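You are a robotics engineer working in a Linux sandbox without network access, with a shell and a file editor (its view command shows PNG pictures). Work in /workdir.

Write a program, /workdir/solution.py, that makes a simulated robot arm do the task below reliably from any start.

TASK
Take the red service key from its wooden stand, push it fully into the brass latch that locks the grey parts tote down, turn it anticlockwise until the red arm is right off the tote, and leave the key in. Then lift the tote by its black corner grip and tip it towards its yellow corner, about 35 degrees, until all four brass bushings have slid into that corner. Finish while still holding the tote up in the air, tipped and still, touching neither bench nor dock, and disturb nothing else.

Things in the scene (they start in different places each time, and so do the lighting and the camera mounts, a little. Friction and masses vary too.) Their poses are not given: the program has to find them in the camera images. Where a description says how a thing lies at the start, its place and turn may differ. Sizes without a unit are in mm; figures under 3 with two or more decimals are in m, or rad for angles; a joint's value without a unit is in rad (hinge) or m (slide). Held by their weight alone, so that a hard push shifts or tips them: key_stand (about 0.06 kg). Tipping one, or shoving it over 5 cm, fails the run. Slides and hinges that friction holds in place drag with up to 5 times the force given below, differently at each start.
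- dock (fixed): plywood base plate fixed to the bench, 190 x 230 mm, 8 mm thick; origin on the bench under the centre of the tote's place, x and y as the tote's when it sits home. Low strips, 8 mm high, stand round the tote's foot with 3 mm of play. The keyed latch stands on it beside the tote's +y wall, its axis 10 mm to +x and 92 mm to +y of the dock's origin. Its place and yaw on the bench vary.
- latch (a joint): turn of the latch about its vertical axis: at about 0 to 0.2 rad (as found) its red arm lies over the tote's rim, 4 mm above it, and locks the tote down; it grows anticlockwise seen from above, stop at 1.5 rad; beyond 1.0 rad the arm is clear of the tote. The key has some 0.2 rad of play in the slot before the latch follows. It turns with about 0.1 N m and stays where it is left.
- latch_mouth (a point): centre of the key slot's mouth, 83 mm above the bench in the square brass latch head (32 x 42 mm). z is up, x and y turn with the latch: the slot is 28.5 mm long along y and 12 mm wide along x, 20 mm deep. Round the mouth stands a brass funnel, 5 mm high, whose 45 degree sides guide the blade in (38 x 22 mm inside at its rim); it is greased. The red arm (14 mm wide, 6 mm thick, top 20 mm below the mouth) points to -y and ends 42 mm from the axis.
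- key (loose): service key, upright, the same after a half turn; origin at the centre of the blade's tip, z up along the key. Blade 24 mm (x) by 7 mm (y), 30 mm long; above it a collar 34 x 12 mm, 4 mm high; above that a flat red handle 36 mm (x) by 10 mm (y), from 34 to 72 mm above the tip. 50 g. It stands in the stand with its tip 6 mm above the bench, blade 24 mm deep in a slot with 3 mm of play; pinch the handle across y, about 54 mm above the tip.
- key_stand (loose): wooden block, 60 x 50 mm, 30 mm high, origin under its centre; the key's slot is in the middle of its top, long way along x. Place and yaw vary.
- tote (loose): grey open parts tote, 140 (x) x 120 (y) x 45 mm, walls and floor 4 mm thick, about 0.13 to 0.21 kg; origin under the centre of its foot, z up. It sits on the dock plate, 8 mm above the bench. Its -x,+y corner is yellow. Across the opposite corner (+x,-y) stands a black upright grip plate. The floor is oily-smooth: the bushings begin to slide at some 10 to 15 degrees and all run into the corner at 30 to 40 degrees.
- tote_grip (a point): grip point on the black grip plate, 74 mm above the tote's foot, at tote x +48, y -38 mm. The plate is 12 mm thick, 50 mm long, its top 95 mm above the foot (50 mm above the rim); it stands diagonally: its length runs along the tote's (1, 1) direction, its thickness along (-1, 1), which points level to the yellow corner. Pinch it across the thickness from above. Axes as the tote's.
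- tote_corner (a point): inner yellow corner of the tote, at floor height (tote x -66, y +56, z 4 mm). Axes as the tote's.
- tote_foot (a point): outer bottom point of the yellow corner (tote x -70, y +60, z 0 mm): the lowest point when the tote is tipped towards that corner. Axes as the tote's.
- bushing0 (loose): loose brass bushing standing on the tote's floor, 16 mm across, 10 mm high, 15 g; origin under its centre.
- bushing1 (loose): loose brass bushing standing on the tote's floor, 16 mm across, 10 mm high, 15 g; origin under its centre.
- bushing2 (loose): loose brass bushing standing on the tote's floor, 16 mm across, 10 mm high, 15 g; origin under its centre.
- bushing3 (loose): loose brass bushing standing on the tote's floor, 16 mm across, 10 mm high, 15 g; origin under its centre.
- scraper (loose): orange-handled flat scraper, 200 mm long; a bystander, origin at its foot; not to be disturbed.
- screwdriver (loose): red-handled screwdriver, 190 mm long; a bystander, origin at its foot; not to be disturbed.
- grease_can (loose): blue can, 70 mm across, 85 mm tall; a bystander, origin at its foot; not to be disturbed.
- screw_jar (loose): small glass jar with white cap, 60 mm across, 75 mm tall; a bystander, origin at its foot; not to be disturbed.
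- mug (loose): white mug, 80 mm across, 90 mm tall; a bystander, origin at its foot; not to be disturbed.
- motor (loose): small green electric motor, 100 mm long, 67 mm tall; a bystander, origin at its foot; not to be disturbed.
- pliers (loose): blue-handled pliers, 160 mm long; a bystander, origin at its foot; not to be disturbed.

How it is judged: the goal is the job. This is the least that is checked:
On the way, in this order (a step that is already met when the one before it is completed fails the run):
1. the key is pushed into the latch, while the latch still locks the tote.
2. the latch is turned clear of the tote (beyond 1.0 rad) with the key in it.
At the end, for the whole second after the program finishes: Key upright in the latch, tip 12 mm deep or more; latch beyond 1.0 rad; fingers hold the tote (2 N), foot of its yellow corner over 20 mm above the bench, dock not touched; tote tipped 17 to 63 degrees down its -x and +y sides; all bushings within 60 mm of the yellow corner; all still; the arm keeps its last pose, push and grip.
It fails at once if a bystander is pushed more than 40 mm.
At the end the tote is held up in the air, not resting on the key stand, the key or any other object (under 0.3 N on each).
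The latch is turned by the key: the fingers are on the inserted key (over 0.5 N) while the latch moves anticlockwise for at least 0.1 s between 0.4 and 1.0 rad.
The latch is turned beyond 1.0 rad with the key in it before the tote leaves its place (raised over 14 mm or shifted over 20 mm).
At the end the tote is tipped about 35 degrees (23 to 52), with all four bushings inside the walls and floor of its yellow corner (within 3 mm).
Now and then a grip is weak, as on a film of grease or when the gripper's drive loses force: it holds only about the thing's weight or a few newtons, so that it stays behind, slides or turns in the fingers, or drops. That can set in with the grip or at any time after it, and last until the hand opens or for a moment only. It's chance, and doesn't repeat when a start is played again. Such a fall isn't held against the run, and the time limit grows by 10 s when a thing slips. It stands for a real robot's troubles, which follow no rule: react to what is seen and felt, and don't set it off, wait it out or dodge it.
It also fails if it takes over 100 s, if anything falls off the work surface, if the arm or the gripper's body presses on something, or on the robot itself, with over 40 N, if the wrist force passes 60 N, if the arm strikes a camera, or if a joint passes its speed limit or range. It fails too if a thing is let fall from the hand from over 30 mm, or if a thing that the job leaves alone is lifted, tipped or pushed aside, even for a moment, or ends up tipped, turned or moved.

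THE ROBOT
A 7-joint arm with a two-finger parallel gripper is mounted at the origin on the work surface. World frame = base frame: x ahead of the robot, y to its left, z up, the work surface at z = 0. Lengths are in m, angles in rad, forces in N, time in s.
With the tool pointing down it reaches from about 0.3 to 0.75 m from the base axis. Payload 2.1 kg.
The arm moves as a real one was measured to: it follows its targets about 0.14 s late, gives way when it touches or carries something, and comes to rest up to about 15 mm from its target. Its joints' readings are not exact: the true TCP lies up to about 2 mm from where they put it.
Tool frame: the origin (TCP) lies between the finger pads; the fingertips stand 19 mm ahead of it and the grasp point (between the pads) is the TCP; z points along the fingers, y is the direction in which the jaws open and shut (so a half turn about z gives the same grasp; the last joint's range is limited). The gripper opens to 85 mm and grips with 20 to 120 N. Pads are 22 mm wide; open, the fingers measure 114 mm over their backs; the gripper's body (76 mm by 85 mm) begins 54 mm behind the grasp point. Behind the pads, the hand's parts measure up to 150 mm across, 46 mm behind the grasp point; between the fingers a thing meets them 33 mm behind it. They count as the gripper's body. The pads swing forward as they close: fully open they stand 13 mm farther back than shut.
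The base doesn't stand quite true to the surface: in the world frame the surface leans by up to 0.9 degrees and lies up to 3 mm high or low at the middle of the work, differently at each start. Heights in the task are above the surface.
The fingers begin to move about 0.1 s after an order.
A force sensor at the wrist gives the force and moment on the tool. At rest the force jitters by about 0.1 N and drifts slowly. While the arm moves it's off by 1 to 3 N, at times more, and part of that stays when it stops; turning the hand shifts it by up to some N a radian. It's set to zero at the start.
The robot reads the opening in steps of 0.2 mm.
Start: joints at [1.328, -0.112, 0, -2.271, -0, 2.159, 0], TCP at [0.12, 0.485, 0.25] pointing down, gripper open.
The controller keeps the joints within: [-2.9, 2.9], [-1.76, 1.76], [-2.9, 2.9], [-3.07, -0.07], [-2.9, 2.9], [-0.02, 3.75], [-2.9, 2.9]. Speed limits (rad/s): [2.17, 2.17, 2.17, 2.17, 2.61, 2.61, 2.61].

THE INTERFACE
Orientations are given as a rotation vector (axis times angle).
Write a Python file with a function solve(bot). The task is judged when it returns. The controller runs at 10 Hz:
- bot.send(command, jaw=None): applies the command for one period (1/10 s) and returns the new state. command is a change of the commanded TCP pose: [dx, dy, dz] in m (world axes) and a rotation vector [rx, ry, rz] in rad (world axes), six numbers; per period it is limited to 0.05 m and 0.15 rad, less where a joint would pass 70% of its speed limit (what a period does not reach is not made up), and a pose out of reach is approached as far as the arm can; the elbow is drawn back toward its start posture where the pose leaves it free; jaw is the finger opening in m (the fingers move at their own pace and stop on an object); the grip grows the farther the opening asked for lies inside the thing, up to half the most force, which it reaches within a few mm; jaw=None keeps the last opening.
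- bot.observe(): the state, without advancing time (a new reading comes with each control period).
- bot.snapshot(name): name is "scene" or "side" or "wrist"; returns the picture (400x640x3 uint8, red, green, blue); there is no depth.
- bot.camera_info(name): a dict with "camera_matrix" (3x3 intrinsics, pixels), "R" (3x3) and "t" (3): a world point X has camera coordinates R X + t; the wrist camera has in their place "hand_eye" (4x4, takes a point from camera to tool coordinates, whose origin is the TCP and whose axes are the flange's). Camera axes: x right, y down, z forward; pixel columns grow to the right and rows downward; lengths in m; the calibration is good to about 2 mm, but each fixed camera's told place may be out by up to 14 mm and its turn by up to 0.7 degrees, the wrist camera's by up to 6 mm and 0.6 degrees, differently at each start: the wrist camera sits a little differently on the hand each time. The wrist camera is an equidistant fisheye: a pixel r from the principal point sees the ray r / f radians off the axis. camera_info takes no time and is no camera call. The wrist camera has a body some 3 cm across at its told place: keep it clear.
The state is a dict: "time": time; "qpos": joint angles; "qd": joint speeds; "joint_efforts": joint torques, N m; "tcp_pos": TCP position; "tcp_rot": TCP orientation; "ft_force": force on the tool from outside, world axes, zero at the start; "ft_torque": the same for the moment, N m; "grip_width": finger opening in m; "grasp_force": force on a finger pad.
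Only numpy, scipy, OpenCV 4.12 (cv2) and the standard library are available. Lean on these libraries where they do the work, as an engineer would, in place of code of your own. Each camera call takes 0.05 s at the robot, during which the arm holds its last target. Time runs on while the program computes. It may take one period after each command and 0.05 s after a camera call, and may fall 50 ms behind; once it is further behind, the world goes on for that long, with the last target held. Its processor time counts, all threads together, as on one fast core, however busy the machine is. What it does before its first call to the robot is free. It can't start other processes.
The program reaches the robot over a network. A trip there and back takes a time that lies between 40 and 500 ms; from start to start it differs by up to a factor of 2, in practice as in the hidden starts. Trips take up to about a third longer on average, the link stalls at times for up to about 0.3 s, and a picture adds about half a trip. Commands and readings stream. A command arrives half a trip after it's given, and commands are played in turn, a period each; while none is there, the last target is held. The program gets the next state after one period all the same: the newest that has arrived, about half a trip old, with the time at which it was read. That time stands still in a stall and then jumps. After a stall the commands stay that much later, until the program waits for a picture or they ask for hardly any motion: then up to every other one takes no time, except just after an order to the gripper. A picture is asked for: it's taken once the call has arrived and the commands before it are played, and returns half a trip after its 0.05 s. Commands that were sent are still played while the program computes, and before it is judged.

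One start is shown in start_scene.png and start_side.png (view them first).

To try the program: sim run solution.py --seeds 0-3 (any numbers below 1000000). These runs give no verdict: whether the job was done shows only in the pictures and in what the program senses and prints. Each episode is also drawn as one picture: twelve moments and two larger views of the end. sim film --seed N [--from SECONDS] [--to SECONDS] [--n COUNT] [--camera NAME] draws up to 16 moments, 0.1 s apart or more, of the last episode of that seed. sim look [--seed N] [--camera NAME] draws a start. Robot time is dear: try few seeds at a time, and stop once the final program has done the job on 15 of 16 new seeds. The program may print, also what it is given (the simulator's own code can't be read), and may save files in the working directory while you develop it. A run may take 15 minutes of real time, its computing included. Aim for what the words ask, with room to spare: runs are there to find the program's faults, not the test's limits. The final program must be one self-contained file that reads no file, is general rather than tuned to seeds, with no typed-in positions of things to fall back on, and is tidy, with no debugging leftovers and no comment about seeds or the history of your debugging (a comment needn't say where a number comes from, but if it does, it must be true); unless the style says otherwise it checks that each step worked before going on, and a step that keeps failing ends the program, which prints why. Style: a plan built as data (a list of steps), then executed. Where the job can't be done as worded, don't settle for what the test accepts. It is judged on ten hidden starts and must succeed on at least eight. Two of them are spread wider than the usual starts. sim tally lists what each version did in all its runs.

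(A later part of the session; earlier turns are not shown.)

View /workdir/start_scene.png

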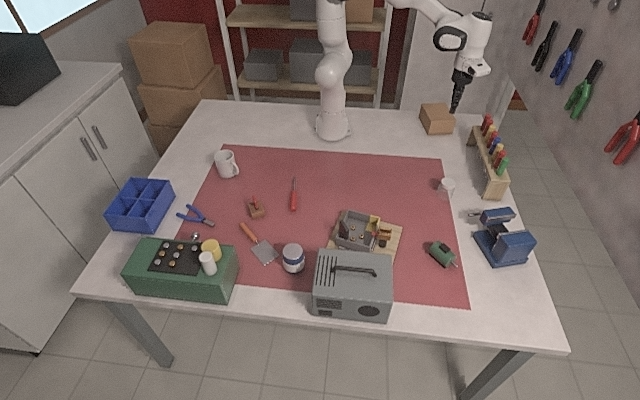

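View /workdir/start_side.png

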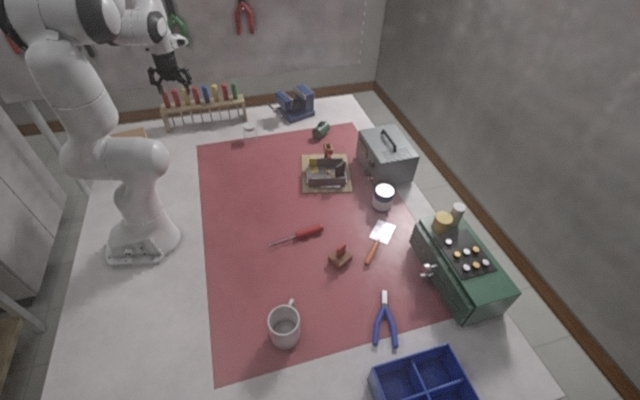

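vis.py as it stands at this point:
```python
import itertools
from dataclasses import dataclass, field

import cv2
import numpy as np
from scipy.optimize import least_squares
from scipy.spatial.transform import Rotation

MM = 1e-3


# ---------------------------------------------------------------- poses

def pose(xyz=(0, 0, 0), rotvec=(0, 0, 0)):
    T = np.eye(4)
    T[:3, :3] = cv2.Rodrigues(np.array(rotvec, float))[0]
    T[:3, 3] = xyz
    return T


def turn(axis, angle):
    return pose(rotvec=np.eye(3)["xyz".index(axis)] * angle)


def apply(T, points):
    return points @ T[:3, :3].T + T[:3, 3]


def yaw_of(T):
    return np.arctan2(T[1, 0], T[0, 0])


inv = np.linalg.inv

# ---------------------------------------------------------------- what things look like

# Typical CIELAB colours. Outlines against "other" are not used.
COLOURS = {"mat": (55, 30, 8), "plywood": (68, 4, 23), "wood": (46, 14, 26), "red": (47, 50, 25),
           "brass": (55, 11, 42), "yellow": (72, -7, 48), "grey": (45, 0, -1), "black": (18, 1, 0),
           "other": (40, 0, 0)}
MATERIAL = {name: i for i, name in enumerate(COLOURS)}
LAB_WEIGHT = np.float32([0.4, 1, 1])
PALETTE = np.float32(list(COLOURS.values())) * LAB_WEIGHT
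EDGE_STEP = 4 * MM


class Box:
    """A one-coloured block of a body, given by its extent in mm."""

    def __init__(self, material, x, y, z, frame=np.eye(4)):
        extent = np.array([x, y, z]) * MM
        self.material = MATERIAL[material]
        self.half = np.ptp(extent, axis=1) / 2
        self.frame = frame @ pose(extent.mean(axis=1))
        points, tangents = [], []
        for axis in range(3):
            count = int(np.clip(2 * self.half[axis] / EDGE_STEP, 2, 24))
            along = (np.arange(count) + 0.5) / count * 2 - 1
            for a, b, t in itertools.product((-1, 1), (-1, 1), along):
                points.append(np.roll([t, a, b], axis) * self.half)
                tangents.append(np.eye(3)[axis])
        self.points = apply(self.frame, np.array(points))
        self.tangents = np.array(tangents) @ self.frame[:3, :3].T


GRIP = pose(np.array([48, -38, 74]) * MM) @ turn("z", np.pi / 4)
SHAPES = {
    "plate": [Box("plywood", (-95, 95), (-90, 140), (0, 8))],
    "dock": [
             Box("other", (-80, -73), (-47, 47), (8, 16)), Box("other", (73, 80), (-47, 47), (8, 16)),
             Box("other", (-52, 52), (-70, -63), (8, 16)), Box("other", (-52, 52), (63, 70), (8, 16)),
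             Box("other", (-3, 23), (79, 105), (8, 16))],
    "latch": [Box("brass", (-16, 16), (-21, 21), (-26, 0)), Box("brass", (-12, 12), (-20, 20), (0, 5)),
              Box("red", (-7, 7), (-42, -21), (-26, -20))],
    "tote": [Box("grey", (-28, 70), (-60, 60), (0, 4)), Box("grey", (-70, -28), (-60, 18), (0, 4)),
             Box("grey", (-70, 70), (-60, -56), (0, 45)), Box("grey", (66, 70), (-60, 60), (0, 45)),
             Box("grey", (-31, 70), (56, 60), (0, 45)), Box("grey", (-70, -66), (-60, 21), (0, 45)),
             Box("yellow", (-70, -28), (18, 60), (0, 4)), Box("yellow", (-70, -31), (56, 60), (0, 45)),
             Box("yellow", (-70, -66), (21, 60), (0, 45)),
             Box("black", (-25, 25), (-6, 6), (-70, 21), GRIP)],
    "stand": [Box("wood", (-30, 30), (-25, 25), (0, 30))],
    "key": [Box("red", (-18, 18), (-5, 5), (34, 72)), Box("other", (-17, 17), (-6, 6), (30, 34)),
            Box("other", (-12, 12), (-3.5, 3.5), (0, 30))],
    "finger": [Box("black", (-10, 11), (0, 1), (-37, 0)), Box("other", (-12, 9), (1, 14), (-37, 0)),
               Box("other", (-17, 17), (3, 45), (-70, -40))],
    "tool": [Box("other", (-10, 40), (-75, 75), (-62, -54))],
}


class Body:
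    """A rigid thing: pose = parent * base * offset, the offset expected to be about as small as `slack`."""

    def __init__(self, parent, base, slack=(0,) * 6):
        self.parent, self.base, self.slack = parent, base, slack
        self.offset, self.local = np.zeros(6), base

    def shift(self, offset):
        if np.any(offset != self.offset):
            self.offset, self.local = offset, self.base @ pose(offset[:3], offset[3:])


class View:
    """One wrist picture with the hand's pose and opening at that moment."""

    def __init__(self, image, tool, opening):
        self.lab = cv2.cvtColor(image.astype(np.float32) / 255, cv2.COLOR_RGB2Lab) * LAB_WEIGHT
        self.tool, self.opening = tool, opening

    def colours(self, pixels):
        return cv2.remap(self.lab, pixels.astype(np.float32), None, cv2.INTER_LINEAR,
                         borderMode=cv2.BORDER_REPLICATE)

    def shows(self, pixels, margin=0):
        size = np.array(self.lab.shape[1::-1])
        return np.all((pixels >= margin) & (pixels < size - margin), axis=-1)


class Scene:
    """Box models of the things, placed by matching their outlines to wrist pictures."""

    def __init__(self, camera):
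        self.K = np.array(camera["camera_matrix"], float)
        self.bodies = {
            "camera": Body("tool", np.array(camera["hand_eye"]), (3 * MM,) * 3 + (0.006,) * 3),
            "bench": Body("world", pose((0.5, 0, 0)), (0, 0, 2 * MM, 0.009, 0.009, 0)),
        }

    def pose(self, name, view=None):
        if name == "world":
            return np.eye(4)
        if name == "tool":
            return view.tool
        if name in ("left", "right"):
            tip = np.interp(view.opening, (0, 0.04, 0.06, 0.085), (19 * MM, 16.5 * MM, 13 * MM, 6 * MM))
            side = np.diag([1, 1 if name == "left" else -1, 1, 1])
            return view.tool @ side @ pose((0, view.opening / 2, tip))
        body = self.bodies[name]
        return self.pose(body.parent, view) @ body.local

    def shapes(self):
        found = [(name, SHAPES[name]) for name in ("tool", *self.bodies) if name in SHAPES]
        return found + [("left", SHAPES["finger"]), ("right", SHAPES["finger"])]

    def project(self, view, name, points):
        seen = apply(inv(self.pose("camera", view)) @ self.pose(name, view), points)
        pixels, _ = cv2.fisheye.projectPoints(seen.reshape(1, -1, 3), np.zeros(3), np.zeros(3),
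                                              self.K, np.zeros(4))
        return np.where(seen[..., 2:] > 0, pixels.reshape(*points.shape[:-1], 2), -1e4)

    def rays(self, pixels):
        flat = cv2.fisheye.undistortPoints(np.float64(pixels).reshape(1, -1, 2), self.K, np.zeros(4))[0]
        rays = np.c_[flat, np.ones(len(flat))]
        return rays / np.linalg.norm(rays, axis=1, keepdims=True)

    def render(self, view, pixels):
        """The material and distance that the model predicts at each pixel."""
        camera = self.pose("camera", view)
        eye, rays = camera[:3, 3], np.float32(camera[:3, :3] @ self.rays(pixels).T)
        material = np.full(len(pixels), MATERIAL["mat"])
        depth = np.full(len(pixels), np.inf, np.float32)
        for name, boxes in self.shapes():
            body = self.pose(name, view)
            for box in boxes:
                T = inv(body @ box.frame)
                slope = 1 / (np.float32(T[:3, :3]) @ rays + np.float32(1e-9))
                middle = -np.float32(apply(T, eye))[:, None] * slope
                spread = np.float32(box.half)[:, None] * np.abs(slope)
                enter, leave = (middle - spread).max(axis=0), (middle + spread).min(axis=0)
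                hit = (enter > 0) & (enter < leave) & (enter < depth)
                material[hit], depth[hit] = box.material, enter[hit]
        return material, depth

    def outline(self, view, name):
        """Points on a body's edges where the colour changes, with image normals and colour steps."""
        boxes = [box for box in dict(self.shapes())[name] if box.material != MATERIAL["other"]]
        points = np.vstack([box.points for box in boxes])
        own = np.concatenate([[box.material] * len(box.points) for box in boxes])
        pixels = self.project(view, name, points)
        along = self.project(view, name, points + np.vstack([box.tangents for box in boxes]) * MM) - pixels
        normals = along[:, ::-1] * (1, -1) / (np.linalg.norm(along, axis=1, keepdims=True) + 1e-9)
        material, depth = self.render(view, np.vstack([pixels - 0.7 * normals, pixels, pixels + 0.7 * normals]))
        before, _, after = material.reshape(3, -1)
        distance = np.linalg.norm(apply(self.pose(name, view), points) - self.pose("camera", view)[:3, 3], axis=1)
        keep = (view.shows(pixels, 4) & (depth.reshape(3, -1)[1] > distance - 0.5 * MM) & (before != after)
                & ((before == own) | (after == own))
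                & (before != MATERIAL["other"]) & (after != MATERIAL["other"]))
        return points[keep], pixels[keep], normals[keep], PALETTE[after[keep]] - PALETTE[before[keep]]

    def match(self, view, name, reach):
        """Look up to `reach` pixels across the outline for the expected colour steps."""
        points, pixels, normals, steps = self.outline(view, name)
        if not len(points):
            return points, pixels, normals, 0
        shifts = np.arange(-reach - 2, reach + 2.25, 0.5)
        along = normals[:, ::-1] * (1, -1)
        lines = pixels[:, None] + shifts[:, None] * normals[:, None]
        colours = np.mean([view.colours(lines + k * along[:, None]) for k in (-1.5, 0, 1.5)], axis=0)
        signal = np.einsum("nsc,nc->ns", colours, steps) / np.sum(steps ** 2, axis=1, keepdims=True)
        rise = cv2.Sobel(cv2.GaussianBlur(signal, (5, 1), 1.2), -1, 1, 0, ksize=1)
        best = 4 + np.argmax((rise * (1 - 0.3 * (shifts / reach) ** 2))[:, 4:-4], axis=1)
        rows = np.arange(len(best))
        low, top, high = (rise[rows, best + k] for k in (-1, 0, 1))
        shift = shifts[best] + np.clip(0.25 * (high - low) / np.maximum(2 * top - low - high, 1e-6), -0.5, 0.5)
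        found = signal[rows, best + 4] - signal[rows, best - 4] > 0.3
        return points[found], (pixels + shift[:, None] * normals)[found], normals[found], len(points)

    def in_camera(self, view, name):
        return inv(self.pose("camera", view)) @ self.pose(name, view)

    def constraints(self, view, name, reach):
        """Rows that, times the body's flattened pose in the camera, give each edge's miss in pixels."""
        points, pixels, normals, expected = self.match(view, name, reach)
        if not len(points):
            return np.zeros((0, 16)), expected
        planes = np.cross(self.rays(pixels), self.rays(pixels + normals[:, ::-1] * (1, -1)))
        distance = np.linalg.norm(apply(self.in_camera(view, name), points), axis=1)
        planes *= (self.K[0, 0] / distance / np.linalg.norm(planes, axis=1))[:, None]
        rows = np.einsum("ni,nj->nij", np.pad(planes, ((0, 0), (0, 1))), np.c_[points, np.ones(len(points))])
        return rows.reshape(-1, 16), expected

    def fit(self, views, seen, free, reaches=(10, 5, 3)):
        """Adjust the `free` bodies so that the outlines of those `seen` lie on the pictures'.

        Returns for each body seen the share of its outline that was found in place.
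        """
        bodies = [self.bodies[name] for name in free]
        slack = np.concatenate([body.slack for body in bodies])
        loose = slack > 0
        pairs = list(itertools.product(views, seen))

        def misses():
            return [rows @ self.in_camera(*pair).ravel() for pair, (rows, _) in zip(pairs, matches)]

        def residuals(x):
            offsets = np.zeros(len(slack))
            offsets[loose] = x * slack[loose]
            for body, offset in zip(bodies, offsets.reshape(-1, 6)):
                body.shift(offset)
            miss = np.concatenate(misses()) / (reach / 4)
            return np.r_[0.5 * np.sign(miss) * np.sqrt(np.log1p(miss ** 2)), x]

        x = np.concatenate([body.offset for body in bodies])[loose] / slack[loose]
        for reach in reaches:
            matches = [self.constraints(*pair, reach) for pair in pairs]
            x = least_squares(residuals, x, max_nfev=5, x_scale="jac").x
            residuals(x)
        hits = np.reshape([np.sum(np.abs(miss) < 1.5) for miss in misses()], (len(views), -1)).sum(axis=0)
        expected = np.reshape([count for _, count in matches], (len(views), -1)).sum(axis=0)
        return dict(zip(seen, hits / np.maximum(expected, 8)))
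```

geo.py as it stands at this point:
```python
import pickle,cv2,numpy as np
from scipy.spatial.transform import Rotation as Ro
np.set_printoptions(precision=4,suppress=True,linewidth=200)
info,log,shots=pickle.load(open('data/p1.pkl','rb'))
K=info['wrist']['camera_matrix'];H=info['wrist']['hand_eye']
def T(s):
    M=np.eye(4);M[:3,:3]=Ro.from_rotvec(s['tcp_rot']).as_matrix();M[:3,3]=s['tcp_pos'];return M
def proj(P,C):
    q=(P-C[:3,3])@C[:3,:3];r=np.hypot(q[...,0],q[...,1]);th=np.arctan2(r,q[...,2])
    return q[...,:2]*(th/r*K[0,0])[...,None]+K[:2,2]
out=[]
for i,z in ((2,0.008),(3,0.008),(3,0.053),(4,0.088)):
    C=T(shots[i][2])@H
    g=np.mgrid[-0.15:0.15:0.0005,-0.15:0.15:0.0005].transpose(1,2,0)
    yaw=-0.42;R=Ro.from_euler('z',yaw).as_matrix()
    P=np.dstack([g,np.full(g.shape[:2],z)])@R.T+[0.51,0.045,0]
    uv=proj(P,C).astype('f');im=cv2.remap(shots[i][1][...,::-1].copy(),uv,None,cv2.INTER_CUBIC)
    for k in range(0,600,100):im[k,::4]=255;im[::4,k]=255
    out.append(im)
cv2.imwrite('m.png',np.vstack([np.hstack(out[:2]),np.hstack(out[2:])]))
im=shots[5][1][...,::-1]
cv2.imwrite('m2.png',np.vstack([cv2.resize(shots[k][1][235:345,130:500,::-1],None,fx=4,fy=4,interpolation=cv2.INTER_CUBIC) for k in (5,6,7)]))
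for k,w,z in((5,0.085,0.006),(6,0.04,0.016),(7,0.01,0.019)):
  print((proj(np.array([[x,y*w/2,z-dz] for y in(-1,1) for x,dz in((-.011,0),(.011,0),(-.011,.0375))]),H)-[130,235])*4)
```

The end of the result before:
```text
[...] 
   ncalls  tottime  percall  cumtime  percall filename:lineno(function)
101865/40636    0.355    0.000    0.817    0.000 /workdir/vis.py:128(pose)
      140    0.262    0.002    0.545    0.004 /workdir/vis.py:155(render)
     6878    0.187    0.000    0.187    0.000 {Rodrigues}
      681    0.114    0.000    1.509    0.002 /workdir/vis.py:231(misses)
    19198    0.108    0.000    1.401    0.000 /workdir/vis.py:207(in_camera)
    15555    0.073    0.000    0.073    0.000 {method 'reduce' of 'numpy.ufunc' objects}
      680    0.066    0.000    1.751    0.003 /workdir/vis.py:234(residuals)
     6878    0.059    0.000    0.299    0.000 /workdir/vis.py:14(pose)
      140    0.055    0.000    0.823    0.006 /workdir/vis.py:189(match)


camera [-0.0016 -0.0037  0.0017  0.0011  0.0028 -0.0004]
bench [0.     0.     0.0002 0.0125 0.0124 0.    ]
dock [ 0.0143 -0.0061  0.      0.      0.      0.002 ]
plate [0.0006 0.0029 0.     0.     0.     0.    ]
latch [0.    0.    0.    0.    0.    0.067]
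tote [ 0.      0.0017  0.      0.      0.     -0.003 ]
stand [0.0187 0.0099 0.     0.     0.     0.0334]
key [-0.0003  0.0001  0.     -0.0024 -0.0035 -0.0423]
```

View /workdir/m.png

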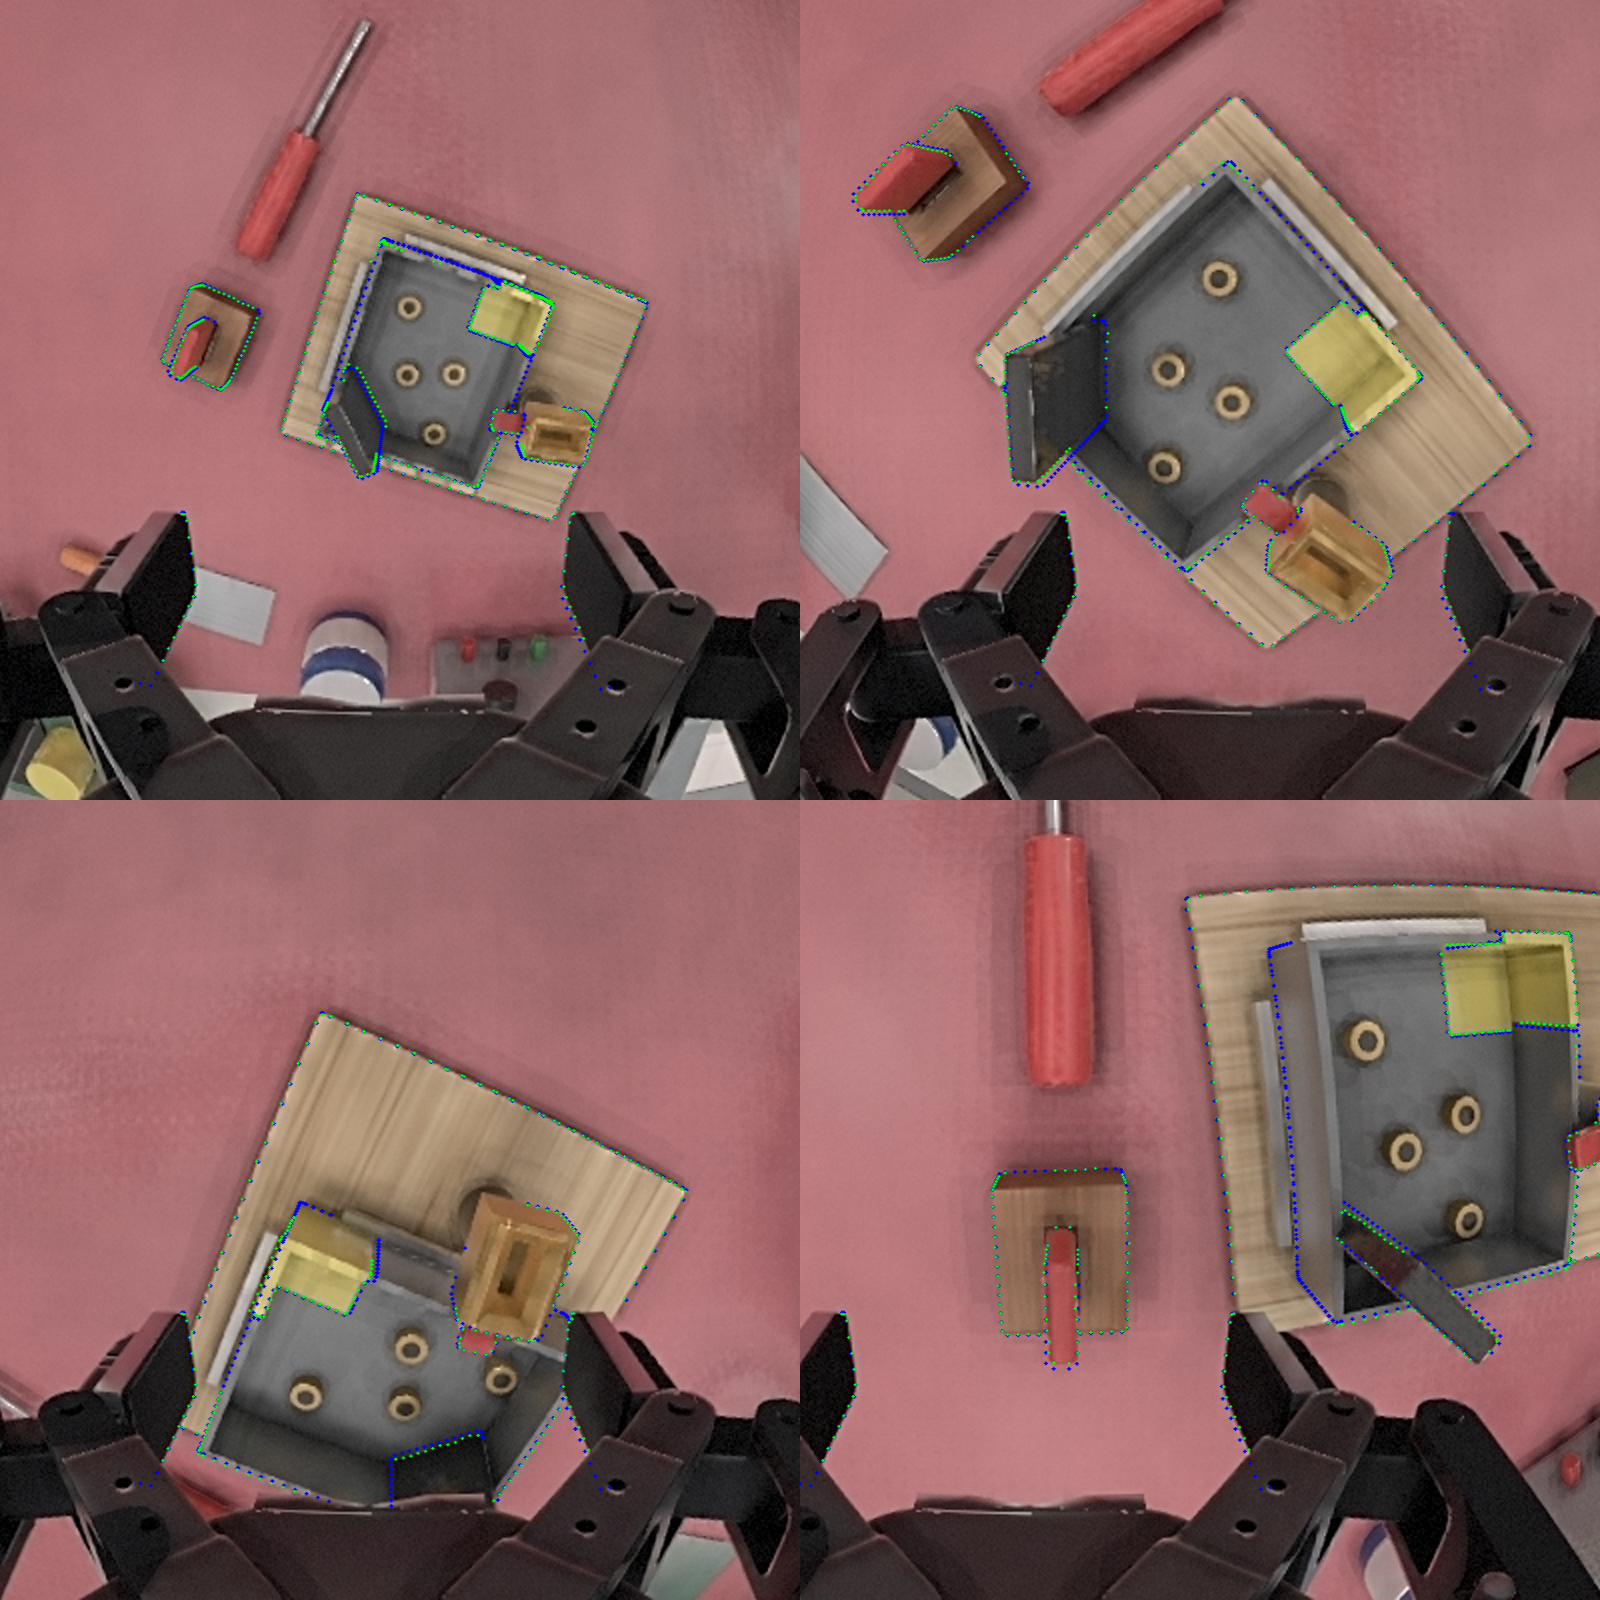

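```bash
cd /workdir; python3 - <<'E'
s=open('vis.py').read()
s=s.replace('''    "plate": [Box("plywood", (-95, 95), (-90, 140), (0, 8))],
    "dock": [
''','''    "dock": [Box("plywood", (-95, 95), (-87, 143), (0, 8)),
''')
i=s.index('    def render(');j=s.index('    def outline(')
s=s[:i]+'''    def render(self, view, pixels):
        """The material and distance that the model predicts at each pixel."""
        camera = self.pose("camera", view)
        blocks = [(self.pose(name, view), boxes) for name, boxes in self.shapes()]
        return cast(camera[:3, 3], self.rays(pixels) @ camera[:3, :3].T, blocks)

    def blobs(self, view, material, height):
        """Where the patches of a colour lie on the bench, taking them to be at this height."""
        near = np.linalg.norm(view.lab - PALETTE[MATERIAL[material]], axis=2) < 15
        near = cv2.morphologyEx(np.uint8(near), cv2.MORPH_OPEN, np.ones((3, 3)))
        _, _, stats, centres = cv2.connectedComponentsWithStats(near)
        order = 1 + np.argsort(-stats[1:, cv2.CC_STAT_AREA])[:16]
        if not len(order):
            return np.zeros((0, 3))
        camera = inv(self.pose("bench")) @ self.pose("camera", view)
        rays = self.rays(centres[order]) @ camera[:3, :3].T
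        return camera[:3, 3] + rays * (height - camera[2, 3]) / np.minimum(rays[:, 2:], -0.05)

    def search(self, view, blocks, material, radius):
        """Find `blocks` (poses and boxes, as they rest on the bench) by trying every turn at
        every patch of `material`. Returns their pose on the bench and the mean colour error."""
        eye = np.array([0, 0, 2.0])
        grid = np.mgrid[-radius:radius:31j, -radius:radius:31j, 0:1].reshape(3, -1).T
        rays = (grid - eye) / np.linalg.norm(grid - eye, axis=1, keepdims=True)
        kinds, depth = cast(eye, rays, blocks)
        points = np.where(np.isfinite(depth)[:, None], eye + rays * np.minimum(depth, 9)[:, None], grid)
        anchor = points[kinds == MATERIAL[material]].mean(axis=0)
        picks = np.concatenate([np.flatnonzero(kinds == kind)[np.linspace(0, np.sum(kinds == kind) - 1, 24, dtype=int)]
                                for kind in set(kinds) - {MATERIAL["other"]}])

        def best(spots, yaws):
            trials = np.array([pose(spot) @ turn("z", yaw) @ pose(-anchor) for spot in spots for yaw in yaws])
            placed = np.einsum("tij,nj->tni", trials[:, :3, :3], points[picks]) + trials[:, None, :3, 3]
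            pixels = self.project(view, "bench", placed)
            error = np.linalg.norm(view.colours(pixels) - PALETTE[kinds[picks]], axis=2)
            error = np.where(view.shows(pixels), np.minimum(error, 25), 25).mean(axis=1)
            return trials[error.argmin()], error.min()

        spots = self.blobs(view, material, anchor[2])
        if not len(spots):
            return np.eye(4), np.inf
        found, _ = best(spots, np.arange(0, 2 * np.pi, 0.15))
        around = np.mgrid[-2:3, -2:3, 0:1].reshape(3, -1).T * 4 * MM
        return best(apply(found, anchor) + around, yaw_of(found) + np.linspace(-0.2, 0.2, 9))

'''+s[j:]
s=s.replace('''class Body:''','''def cast(eye, rays, blocks):
    """The material and distance of the first box along each ray; the mat where there is none."""
    rays = np.float32(rays.T)
    material = np.full(rays.shape[1], MATERIAL["mat"])
    depth = np.full(rays.shape[1], np.inf, np.float32)
    for body, boxes in blocks:
        for box in boxes:
            T = inv(body @ box.frame)
            slope = 1 / (np.float32(T[:3, :3]) @ rays + np.float32(1e-9))
            middle = -np.float32(apply(T, eye))[:, None] * slope
            spread = np.float32(box.half)[:, None] * np.abs(slope)
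            enter, leave = (middle - spread).max(axis=0), (middle + spread).min(axis=0)
            hit = (enter > 0) & (enter < leave) & (enter < depth)
            material[hit], depth[hit] = box.material, enter[hit]
    return material, depth


class Body:''')
s=s.replace('from dataclasses import dataclass, field','from dataclasses import dataclass')
open('vis.py','w').write(s)
E
cat > act.py <<'E'


# ---------------------------------------------------------------- moving

class Failed(Exception):
    """A step did not do what it should."""


def require(condition, complaint):
    if not condition:
        raise Failed(complaint)


def gap(goal, start):
    """The shift and rotation vector, in world axes, that take `start` to `goal`."""
    return np.r_[goal[:3, 3] - start[:3, 3], Rotation.from_matrix(goal[:3, :3] @ start[:3, :3].T).as_rotvec()]


def moved(T, change):
    result = pose(rotvec=change[3:]) @ T
    result[:3, 3] = T[:3, 3] + change[:3]
    return result


def raised(T, height):
    return pose((0, 0, height)) @ T


def down(xyz, yaw):
    return pose(xyz) @ turn("z", yaw) @ turn("x", np.pi)


PERIOD = 0.1
OPEN = 85 * MM


class Arm:
    """Smooth moves, and corrections for the arm stopping short of its target."""

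    def __init__(self, bot):
        self.bot = bot
        self.state = bot.observe()
        self.command = self.goal = self.pose
        self.delays = []

    @property
    def pose(self):
        return pose(self.state["tcp_pos"], self.state["tcp_rot"])

    @property
    def lag(self):
        """Periods until the effect of a command shows in the readings."""
        return int(np.ceil(np.median(self.delays or [0.6]) / PERIOD))

    def send(self, command, jaw=None):
        self.state = self.bot.send(gap(command, self.command), jaw)
        self.command = command

    def glide(self, goal, speed=0.3, spin=0.9, jaw=None, trimmed=False, stop=None):
        """Go straight to `goal`, keeping the last correction if `trimmed`. True if `stop` cut it short."""
        start, start_goal = self.command, self.goal
        change = gap(goal, start_goal if trimmed else start)
        duration = max(np.linalg.norm(change[:3]) / speed, np.linalg.norm(change[3:]) / spin)
        count = int(1.4 * duration / PERIOD) + 3
        pace = np.minimum(np.arange(1, count + 1), np.arange(count, 0, -1)).clip(max=min(6, 0.3 * count))
        for share in np.cumsum(pace) / pace.sum():
            self.goal = moved(start_goal, share * gap(goal, start_goal))
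            self.send(moved(start, share * change), jaw)
            if stop and stop():
                return True
        return False

    def rest(self, periods=0, jaw=None):
        """Hold the target until the readings show the arm standing still."""
        for count in range(self.lag + periods + 10):
            self.send(self.command, jaw)
            if count >= self.lag + periods and np.abs(self.state["qd"]).max() < 0.03:
                break

    def settle(self, within=1.5 * MM, angle=0.025, tries=3):
        """Offset the command until the measured pose is on the goal."""
        self.rest()
        for _ in range(tries):
            error = gap(self.goal, self.pose)
            if np.linalg.norm(error[:3]) < within and np.linalg.norm(error[3:]) < angle:
                break
            self.send(moved(self.command, 0.9 * error))
            self.rest(1)

    def set_jaw(self, opening):
        """Move the fingers and wait until they have stopped."""
        travel = abs(opening - self.state["grip_width"])
        self.rest(1 + int(travel / 0.012), opening)

    def look(self):
        before = self.state["time"]
        image = self.bot.snapshot("wrist")
        self.state = self.bot.observe()
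        self.delays.append(np.clip(self.state["time"] - before, 0.2, 1.0))
        return View(image, self.pose, self.state["grip_width"])


# ---------------------------------------------------------------- the job

ON_BENCH = (20 * MM, 20 * MM, 0, 0, 0, 0.3)
LATCH_MOUTH = pose(np.array([10, 92, 83]) * MM)
TOTE_HOME = pose((0, 0, 8 * MM))
KEY_IN_STAND = pose((0, 0, 6 * MM))
KEY_PINCH = down((0, 0, 57 * MM), 0)
TOTE_PINCH = GRIP @ turn("x", np.pi)
SLOT_DEPTH = 20 * MM


class Job:
    def __init__(self, bot):
        self.scene = Scene(bot.camera_info("wrist"))
        self.arm = Arm(bot)
        self.views = []

    def look_from(self, goal, jaw=None):
        self.arm.glide(goal, jaw=jaw)
        self.arm.rest()
        return self.arm.look()

    def survey(self):
        scene = self.scene
        view = self.look_from(down((0.5, 0, 0.36), 0))
        self.views = [view]
        dock, e1 = scene.search(view, [(np.eye(4), SHAPES["dock"]), (TOTE_HOME, SHAPES["tote"]), (LATCH_MOUTH, SHAPES["latch"])], "yellow", 0.15)
        stand, e2 = scene.search(view, [(np.eye(4), SHAPES["stand"]), (KEY_IN_STAND, SHAPES["key"])], "wood", 0.04)
        scene.bodies.update(
            dock=Body("bench", dock, ON_BENCH), stand=Body("bench", stand, ON_BENCH),
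            latch=Body("dock", LATCH_MOUTH @ turn("z", 0.1), (MM, MM, 0, 0, 0, 0.07)),
            tote=Body("dock", TOTE_HOME, (2 * MM, 2 * MM, 0, 0, 0, 0.02)),
            key=Body("stand", KEY_IN_STAND, (1.5 * MM, 1.5 * MM, 0, 0.01, 0.01, 0.06)))
        print(e1, e2, scene.fit([view], ["dock", "stand", "left", "right"], ["dock", "stand", "camera"], (16, 8, 4)))

    def inspect(self):
        scene = self.scene
        self.views.append(self.look_from(scene.pose("dock") @ down((10 * MM, 50 * MM, 0.19), -np.pi / 2)))
        self.views.append(self.look_from(self.pinch(scene.pose("key")) @ pose((0.025, 0, -0.085))))
        names = ["dock", "stand", "latch", "tote", "key"]
        print(scene.fit(self.views, names + ["left", "right"], names + ["camera", "bench"], (14, 7, 3)))
        for n, b in scene.bodies.items():
            print(n, b.offset)

    def pinch(self, key):
        options = [key @ turn("z", half) @ KEY_PINCH for half in (0, np.pi)]
        return max(options, key=lambda T: np.cos(yaw_of(T) + 0.6))

    def hold(self, name, pinch, slack):
        arm, scene = self.arm, self.scene
        arm.glide(pinch, speed=0.12, jaw=45 * MM)
        arm.settle()
        print("pinch error", gap(pinch, arm.pose))
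        before = arm.state["ft_force"]
        arm.set_jaw(0)
        print("grip", arm.state["grip_width"], arm.state["grasp_force"], arm.state["ft_force"] - before)

    def take_key(self):
        arm, scene = self.arm, self.scene
        pinch = self.pinch(scene.pose("key"))
        arm.glide(raised(pinch, 0.05), jaw=45 * MM)
        self.hold("key", pinch, None)
        held = gap(inv(arm.pose) @ pinch, np.eye(4)) * (1, 0, 1, 0, 1, 0)
        scene.bodies["key"] = Body("tool", moved(np.eye(4), held) @ inv(KEY_PINCH), (4 * MM, 0, 4 * MM, 0, 0.1, 0))
        arm.look()
        arm.glide(raised(arm.goal, 0.045), speed=0.08, trimmed=True)
        arm.glide(raised(arm.goal, 0.07))
        arm.rest()
        view = arm.look()
        print(scene.fit([view], ["key"], ["key"]), scene.bodies["key"].offset)

    def insert(self):
        arm, scene = self.arm, self.scene
        slot = scene.pose("latch") @ turn("z", -np.pi / 2)
        grasp = inv(scene.bodies["key"].base)
        arm.glide(raised(slot, 0.045) @ grasp)
        arm.glide(raised(slot, 0.014) @ grasp, speed=0.1)
        arm.settle()
        view = arm.look()
        print(scene.fit([view], ["key", "dock", "latch"], ["key"]), scene.bodies["key"].offset)
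        zero = arm.state["ft_force"]
        push = lambda: (arm.state["ft_force"] - zero)[2]
        arm.glide(raised(slot, -SLOT_DEPTH - 6 * MM) @ grasp, speed=0.03, trimmed=True, stop=lambda: push() > 8)
        arm.rest()
        print("tip", (inv(slot) @ arm.pose @ inv(grasp))[:3, 3], arm.state["ft_force"] - zero)
        arm.look()
        self.slot, self.grasp = slot, grasp

    def turn(self):
        arm, scene = self.arm, self.scene
        start = inv(self.slot) @ raised(arm.goal, 3 * MM)
        angle = 1.4 + 0.2 - yaw_of(scene.bodies["latch"].local)
        arm.glide(self.slot @ turn("z", angle) @ start, spin=0.7, trimmed=True)
        arm.rest()
        print("turned", yaw_of(inv(scene.pose("dock")) @ arm.pose) + np.pi / 2, arm.state["ft_force"], arm.state["ft_torque"])
        arm.glide(self.slot @ turn("z", angle - 0.15) @ start, trimmed=True)
        arm.set_jaw(45 * MM)
        arm.glide(raised(arm.goal, 0.07), speed=0.15)
        scene.bodies["latch"] = Body("dock", scene.bodies["latch"].local @ turn("z", angle - 0.2), (0, 0, 0, 0, 0, 0.3))
        scene.bodies["key"] = Body("latch", pose((0, 0, -SLOT_DEPTH)) @ turn("z", -np.pi / 2), (2 * MM, 2 * MM, 3 * MM, 0.05, 0.05, 0.15))
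        view = self.look_from(scene.pose("dock") @ down((50 * MM, 30 * MM, 0.2), 0.4), OPEN)
        print(scene.fit([view], ["key", "latch", "tote"], ["key", "latch", "tote"]))
        for n in ["key", "latch", "tote"]:
            print(n, scene.bodies[n].offset)
        print("latch", yaw_of(scene.bodies["latch"].local))

    def tote(self):
        arm, scene = self.arm, self.scene
        pinch = scene.pose("tote") @ TOTE_PINCH
        arm.glide(raised(pinch, 0.06), jaw=45 * MM)
        self.hold("tote", pinch, None)
        scene.bodies["tote"] = Body("tool", inv(TOTE_PINCH), (3 * MM, 3 * MM, 4 * MM, 0.1, 0.1, 0.05))
        arm.glide(raised(arm.goal, 0.05), speed=0.06, trimmed=True)
        arm.rest()
        view = arm.look()
        print(scene.fit([view], ["tote"], ["tote"], (16, 8, 4)), scene.bodies["tote"].offset, arm.state["ft_force"], arm.state["ft_torque"])
        tipped = pose(rotvec=np.array([-1, -1, 0]) / np.sqrt(2) * np.radians(36))
        foot = apply(tipped, np.array([-70, 60, 0]) * MM)
        arm.glide(scene.pose("dock") @ pose((10 * MM, -15 * MM, 0.055 - foot[2])) @ tipped @ TOTE_PINCH, spin=0.35, speed=0.08)
        arm.rest(5)
        view = arm.look()
        print(scene.fit([view], ["tote"], ["tote"], (16, 8, 4)), scene.bodies["tote"].offset, arm.state["ft_force"], arm.state["ft_torque"])
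        print(np.degrees(np.arccos(scene.pose("tote", view)[2, 2])))


def solve(bot):
    job = Job(bot)
    for f in (job.survey, job.inspect, job.take_key, job.insert, job.turn, job.tote):
        f()
        print(f.__name__, job.arm.state["time"])
E
cat > wrap.py <<'E'


_solve = solve
def solve(bot):
    import pickle, traceback
    np.set_printoptions(precision=4, suppress=True, linewidth=200)
    class Tap:
        def __init__(s): s.log=[]; s.shots=[]; s.ev=[]
        def send(s,c,jaw=None):
            st=bot.send(c,jaw); s.log.append((np.array(c),jaw,st)); return st
        def observe(s): return bot.observe()
        def camera_info(s,n): return bot.camera_info(n)
        def snapshot(s,n):
            im=bot.snapshot(n); s.shots.append((n,im,bot.observe())); return im
    t=Tap(); info={n:bot.camera_info(n) for n in ("scene","side","wrist")}
    try: _solve(t)
    except Exception: print(traceback.format_exc())
    name='data/r_%d.pkl'%int(info['wrist']['camera_matrix'][0,2]*1000)
    pickle.dump((info,t.log,t.shots),open(name,'wb')); print(name)
E
cat vis.py act.py > sol_dev.py; cat sol_dev.py wrap.py > dev.py
cat > t2.py <<'E'
from sol_dev import *
import pickle,time
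np.set_printoptions(precision=4,suppress=True,linewidth=200)
info,log,shots=pickle.load(open('data/p1.pkl','rb'))
n,im,s=shots[2];view=View(im,pose(s['tcp_pos'],s['tcp_rot']),s['grip_width'])
scene=Scene(info['wrist']);t=time.time()
print(scene.search(view, [(np.eye(4), SHAPES["dock"]), (TOTE_HOME, SHAPES["tote"]), (LATCH_MOUTH, SHAPES["latch"])], "yellow", 0.15),time.time()-t)
print(scene.search(view, [(np.eye(4), SHAPES["stand"]), (KEY_IN_STAND, SHAPES["key"])], "wood", 0.04),time.time()-t)
E
OMP_NUM_THREADS=1 python3 t2.py
```

```text
(array([[ 0.945 ,  0.3271,  0.    ,  0.0327],
       [-0.3271,  0.945 ,  0.    ,  0.0253],
       [ 0.    ,  0.    ,  1.    ,  0.    ],
       [ 0.    ,  0.    ,  0.    ,  1.    ]]), np.float32(11.38271)) 0.2107686996459961
(array([[ 0.8612,  0.5083,  0.    ,  0.0104],
       [-0.5083,  0.8612,  0.    , -0.1363],
       [ 0.    ,  0.    ,  1.    , -0.    ],
       [ 0.    ,  0.    ,  0.    ,  1.    ]]), np.float32(12.645549)) 0.3953530788421631
```

```bash
cd /workdir; sim run dev.py --seeds 0
```

```text
seed 0: ran (55.21 s, 0.65 s of it while the program computed)
  peaks (forces smoothed over 0.04 s; joint_speed as a share of its limit): {'wrist_N': 10.29, 'joint_speed': 0.39}
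  printed:
    11.214092 12.556107 {'dock': np.float64(1.0), 'stand': np.float64(0.8939393939393939), 'left': np.float64(0.7058823529411765), 'right': np.float64(0.5882352941176471)}
    survey 5.275
    {'dock': np.float64(0.9959677419354839), 'stand': np.float64(0.8571428571428571), 'latch': np.float64(0.7158469945355191), 'tote': np.float64(0.47466390899689764), 'key': np.float64(0.8181818181818182), 'left': np.float64(0.8235294117647058), 'right': np.float64(0.5686274509803921)}
    camera [-0.0021 -0.0033  0.0017  0.0037  0.0041 -0.003 ]
    bench [ 0.      0.     -0.0001  0.0107  0.0104  0.    ]
    dock [-0.009  -0.0041  0.      0.      0.     -0.0028]
    stand [ 0.0018 -0.0046  0.      0.      0.      0.127 ]
    latch [-0.0002 -0.0001  0.      0.      0.      0.0666]
    tote [-0.0006  0.0013  0.      0.      0.     -0.0017]
    key [-0.0004  0.0004  0.     -0.0007 -0.0016 -0.0521]
    inspect 14.1333
    pinch error [-0.0002  0.0004  0.0003  0.0012 -0.0011 -0.0038]
    grip 0.009417 59.122154116630554 [-0.0743  0.0493  0.0672]
    {'key': np.float64(0.45454545454545453)} [-0.0006  0.      0.0002  0.     -0.0104  0.    ]
    take_key 22.4417
    {'key': np.float64(0.5454545454545454), 'dock': np.float64(0.9873417721518988), 'latch': np.float64(0.6071428571428571)} [-0.0004  0.     -0.0001  0.     -0.0056  0.    ]
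    tip [-0.0001  0.0036 -0.02  ] [-2.4848 -0.5804  5.4087]
    insert 32.45
    turned 1.5567265725114525 [-5.9725 -3.5381  6.6271] [-0.7026  2.057  -0.3596]
    {'key': np.float64(0.5), 'latch': np.float64(0.4772727272727273), 'tote': np.float64(0.4722222222222222)}
    key [ 0.0003  0.0003 -0.0026  0.0097  0.0202  0.1502]
    latch [ 0.      0.      0.      0.      0.     -0.0841]
    tote [ 0.001   0.0006  0.      0.      0.     -0.0104]
    latch 1.3159051565539341
    turn 41.4167
    pinch error [-0.001  -0.0006  0.0007  0.0045 -0.0018 -0.0004]
    grip 0.011388 58.68621468544006 [-0.0725  0.0123 -0.7201]
    {'tote': np.float64(0.4636363636363636)} [-0.0033  0.0073 -0.0067  0.1516 -0.0361  0.0084] [ 0.6407 -0.513  -2.3054] [-0.085  -0.0181 -0.0093]
    {'tote': np.float64(0.5818815331010453)} [-0.0021 -0.0012  0.0012 -0.0013  0.045   0.0122] [ 0.6948 -0.6101 -2.7395] [1.1752 0.5604 0.0021]
    32.05130840485138
    tote 53.7
    data/r_317591.pkl
seed 0 drawn, picture: /workdir/pics/film_3_0.png
1 run
```

View /workdir/pics/film_3_0.png

```bash
cd /workdir; cat > shots.py <<'E'
import pickle,cv2,numpy as np,sys
info,log,shots=pickle.load(open(sys.argv[1],'rb'))[:3]
idx=[int(a) for a in sys.argv[2:]] or range(len(shots))
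I=[cv2.putText(shots[i][1][...,::-1].copy(),'%d t=%.1f'%(i,shots[i][2]['time']),(5,20),0,.6,(255,255,255),2) for i in idx]
while len(I)%3:I.append(I[0]*0)
cv2.imwrite('m.png',np.vstack([np.hstack(I[i:i+3]) for i in range(0,len(I),3)]))
E
python3 shots.py data/r_317591.pkl
```

View /workdir/m.png

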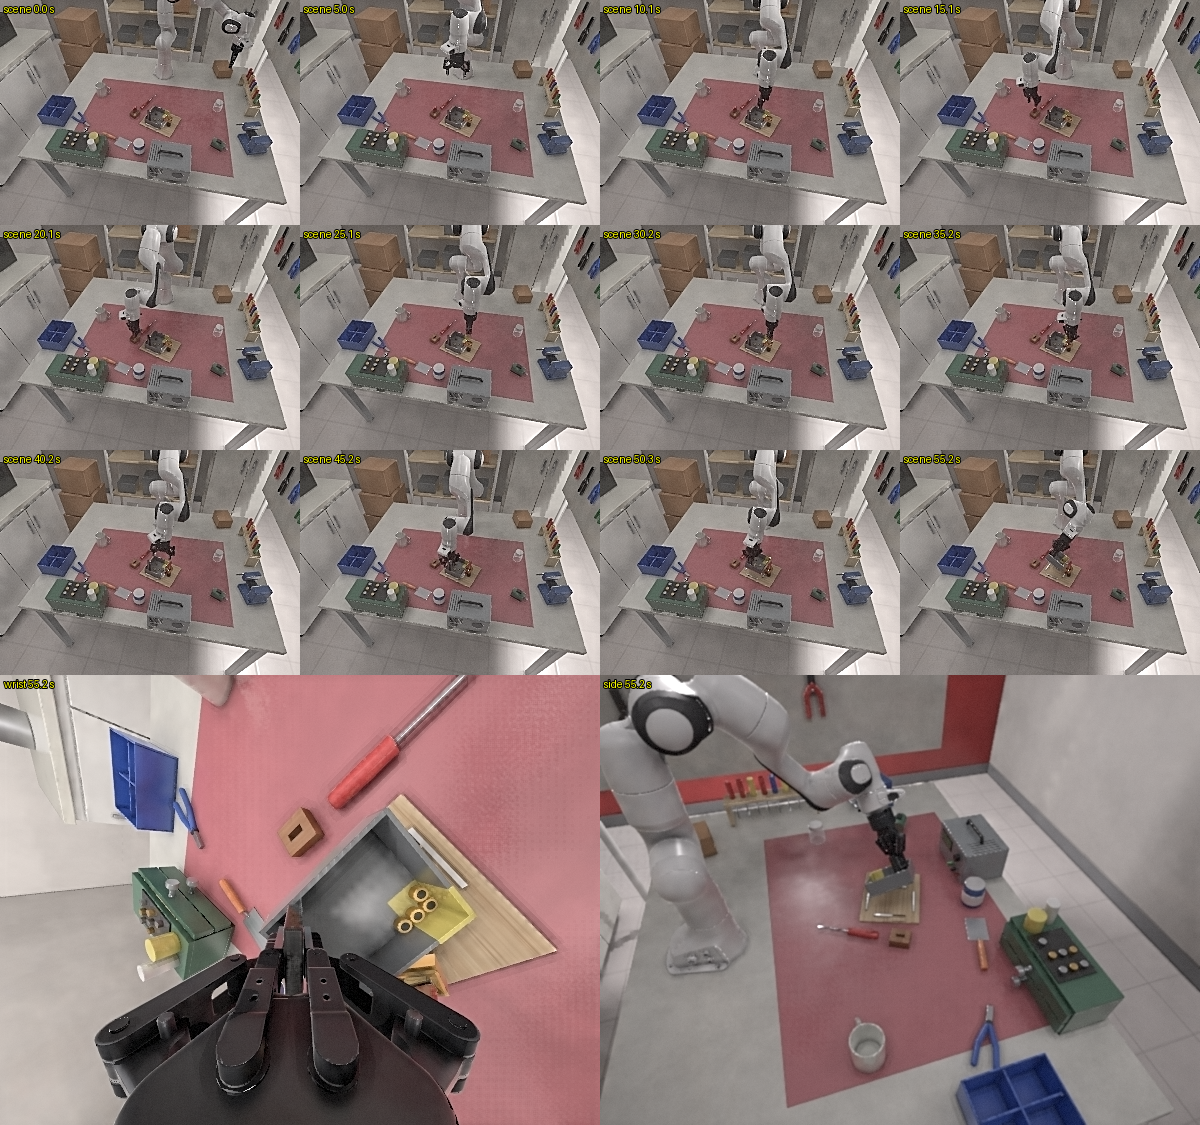

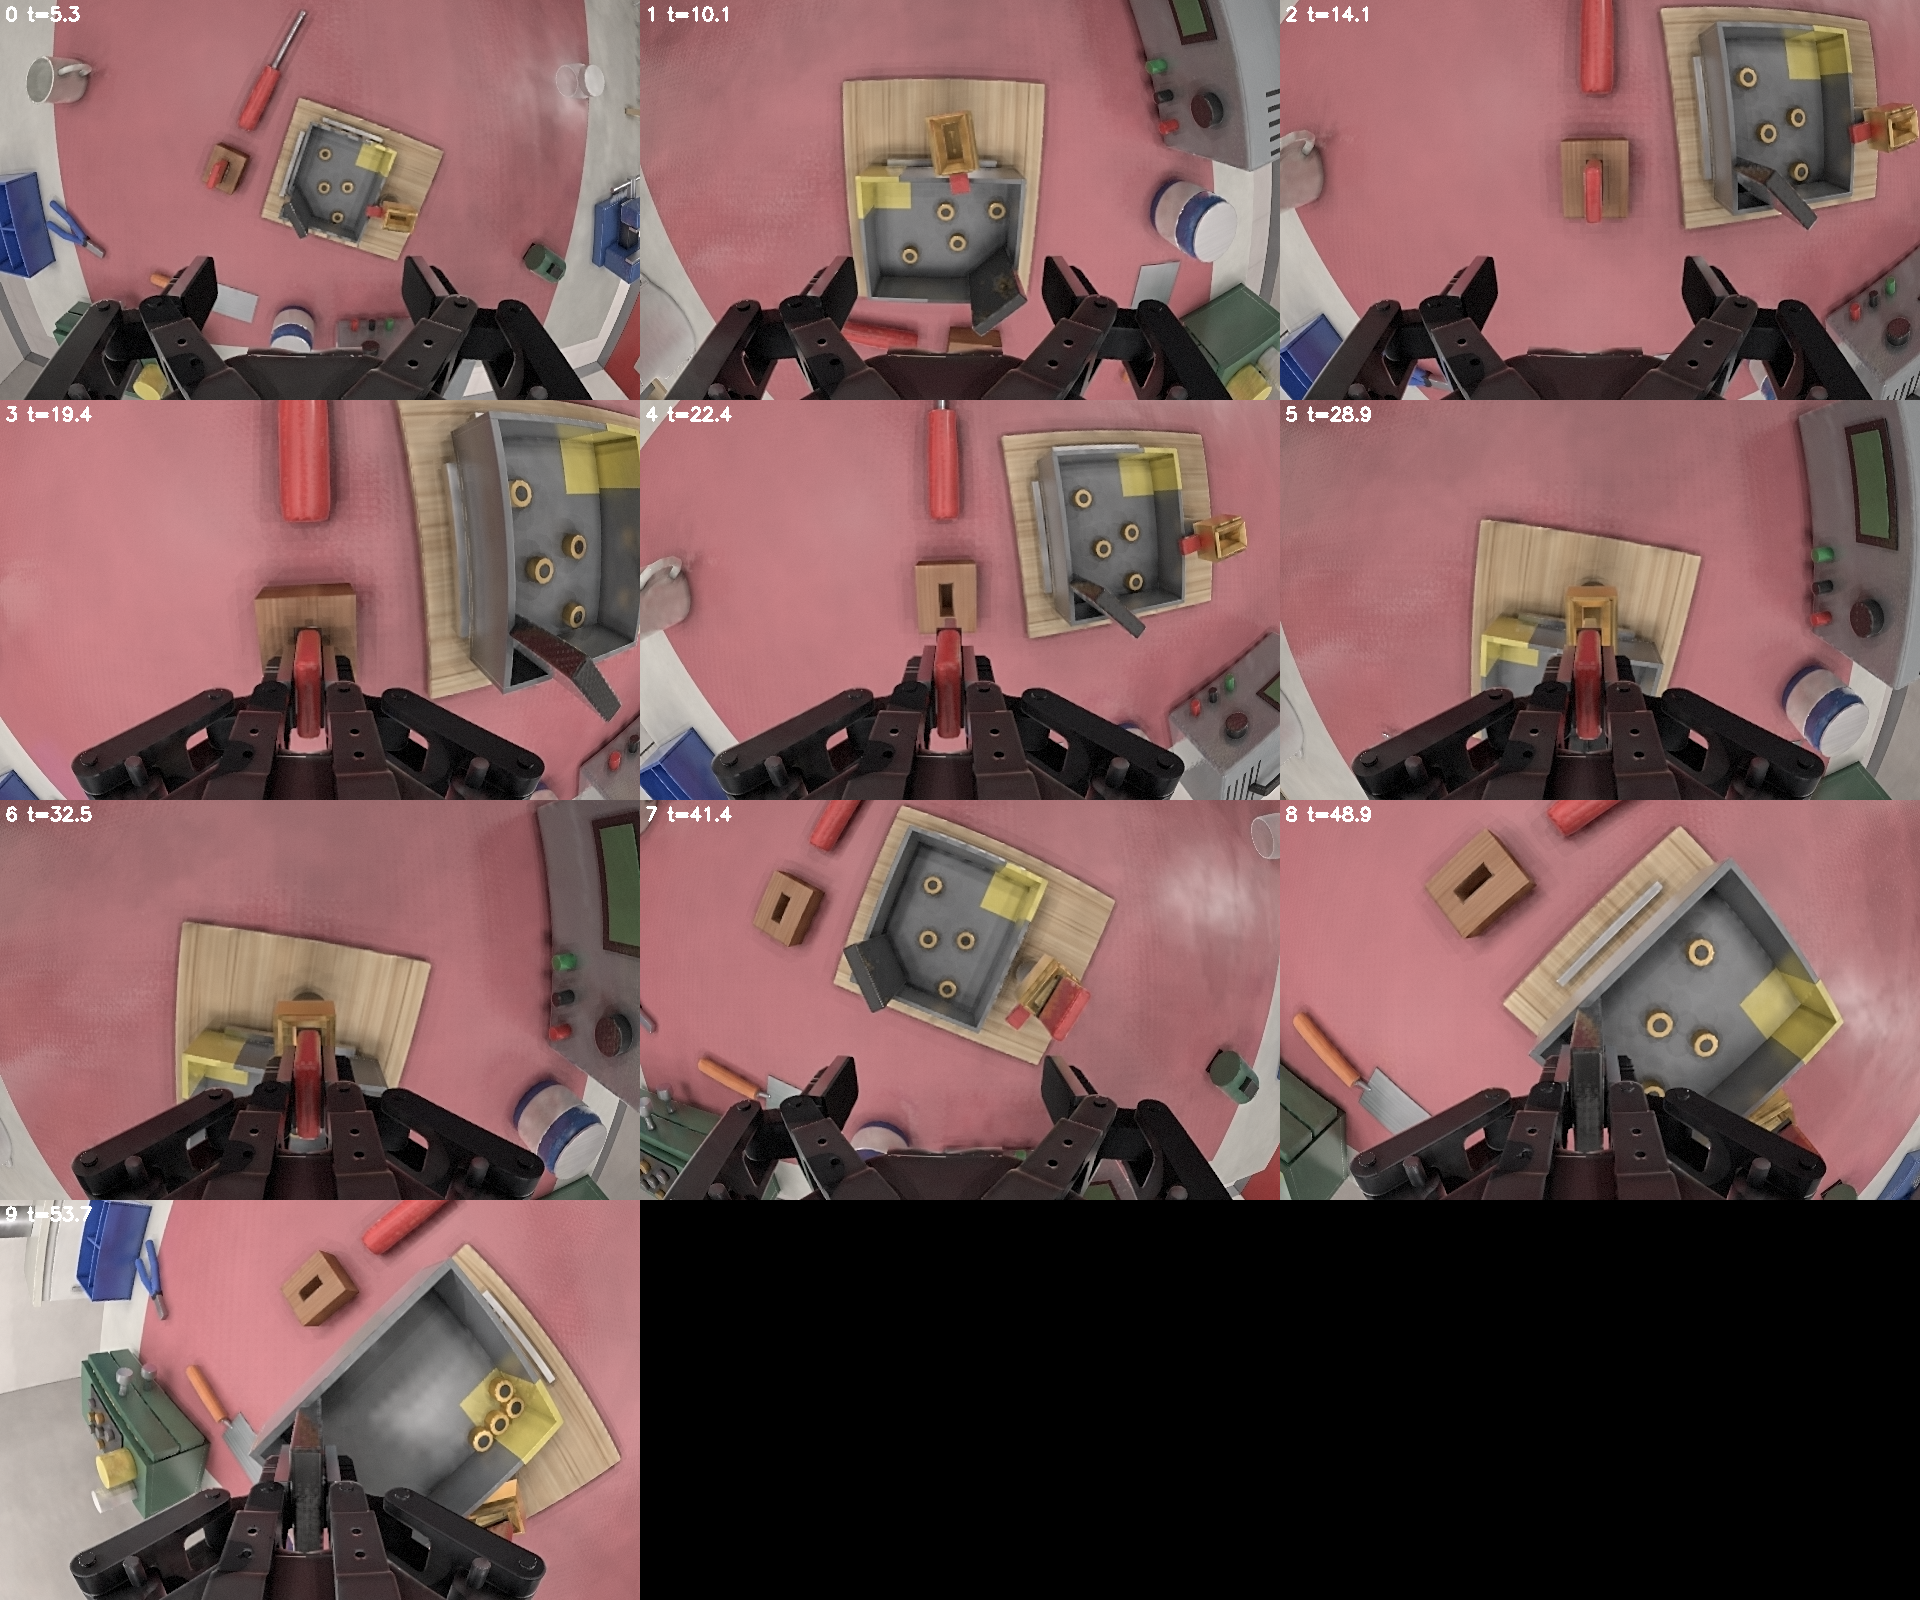

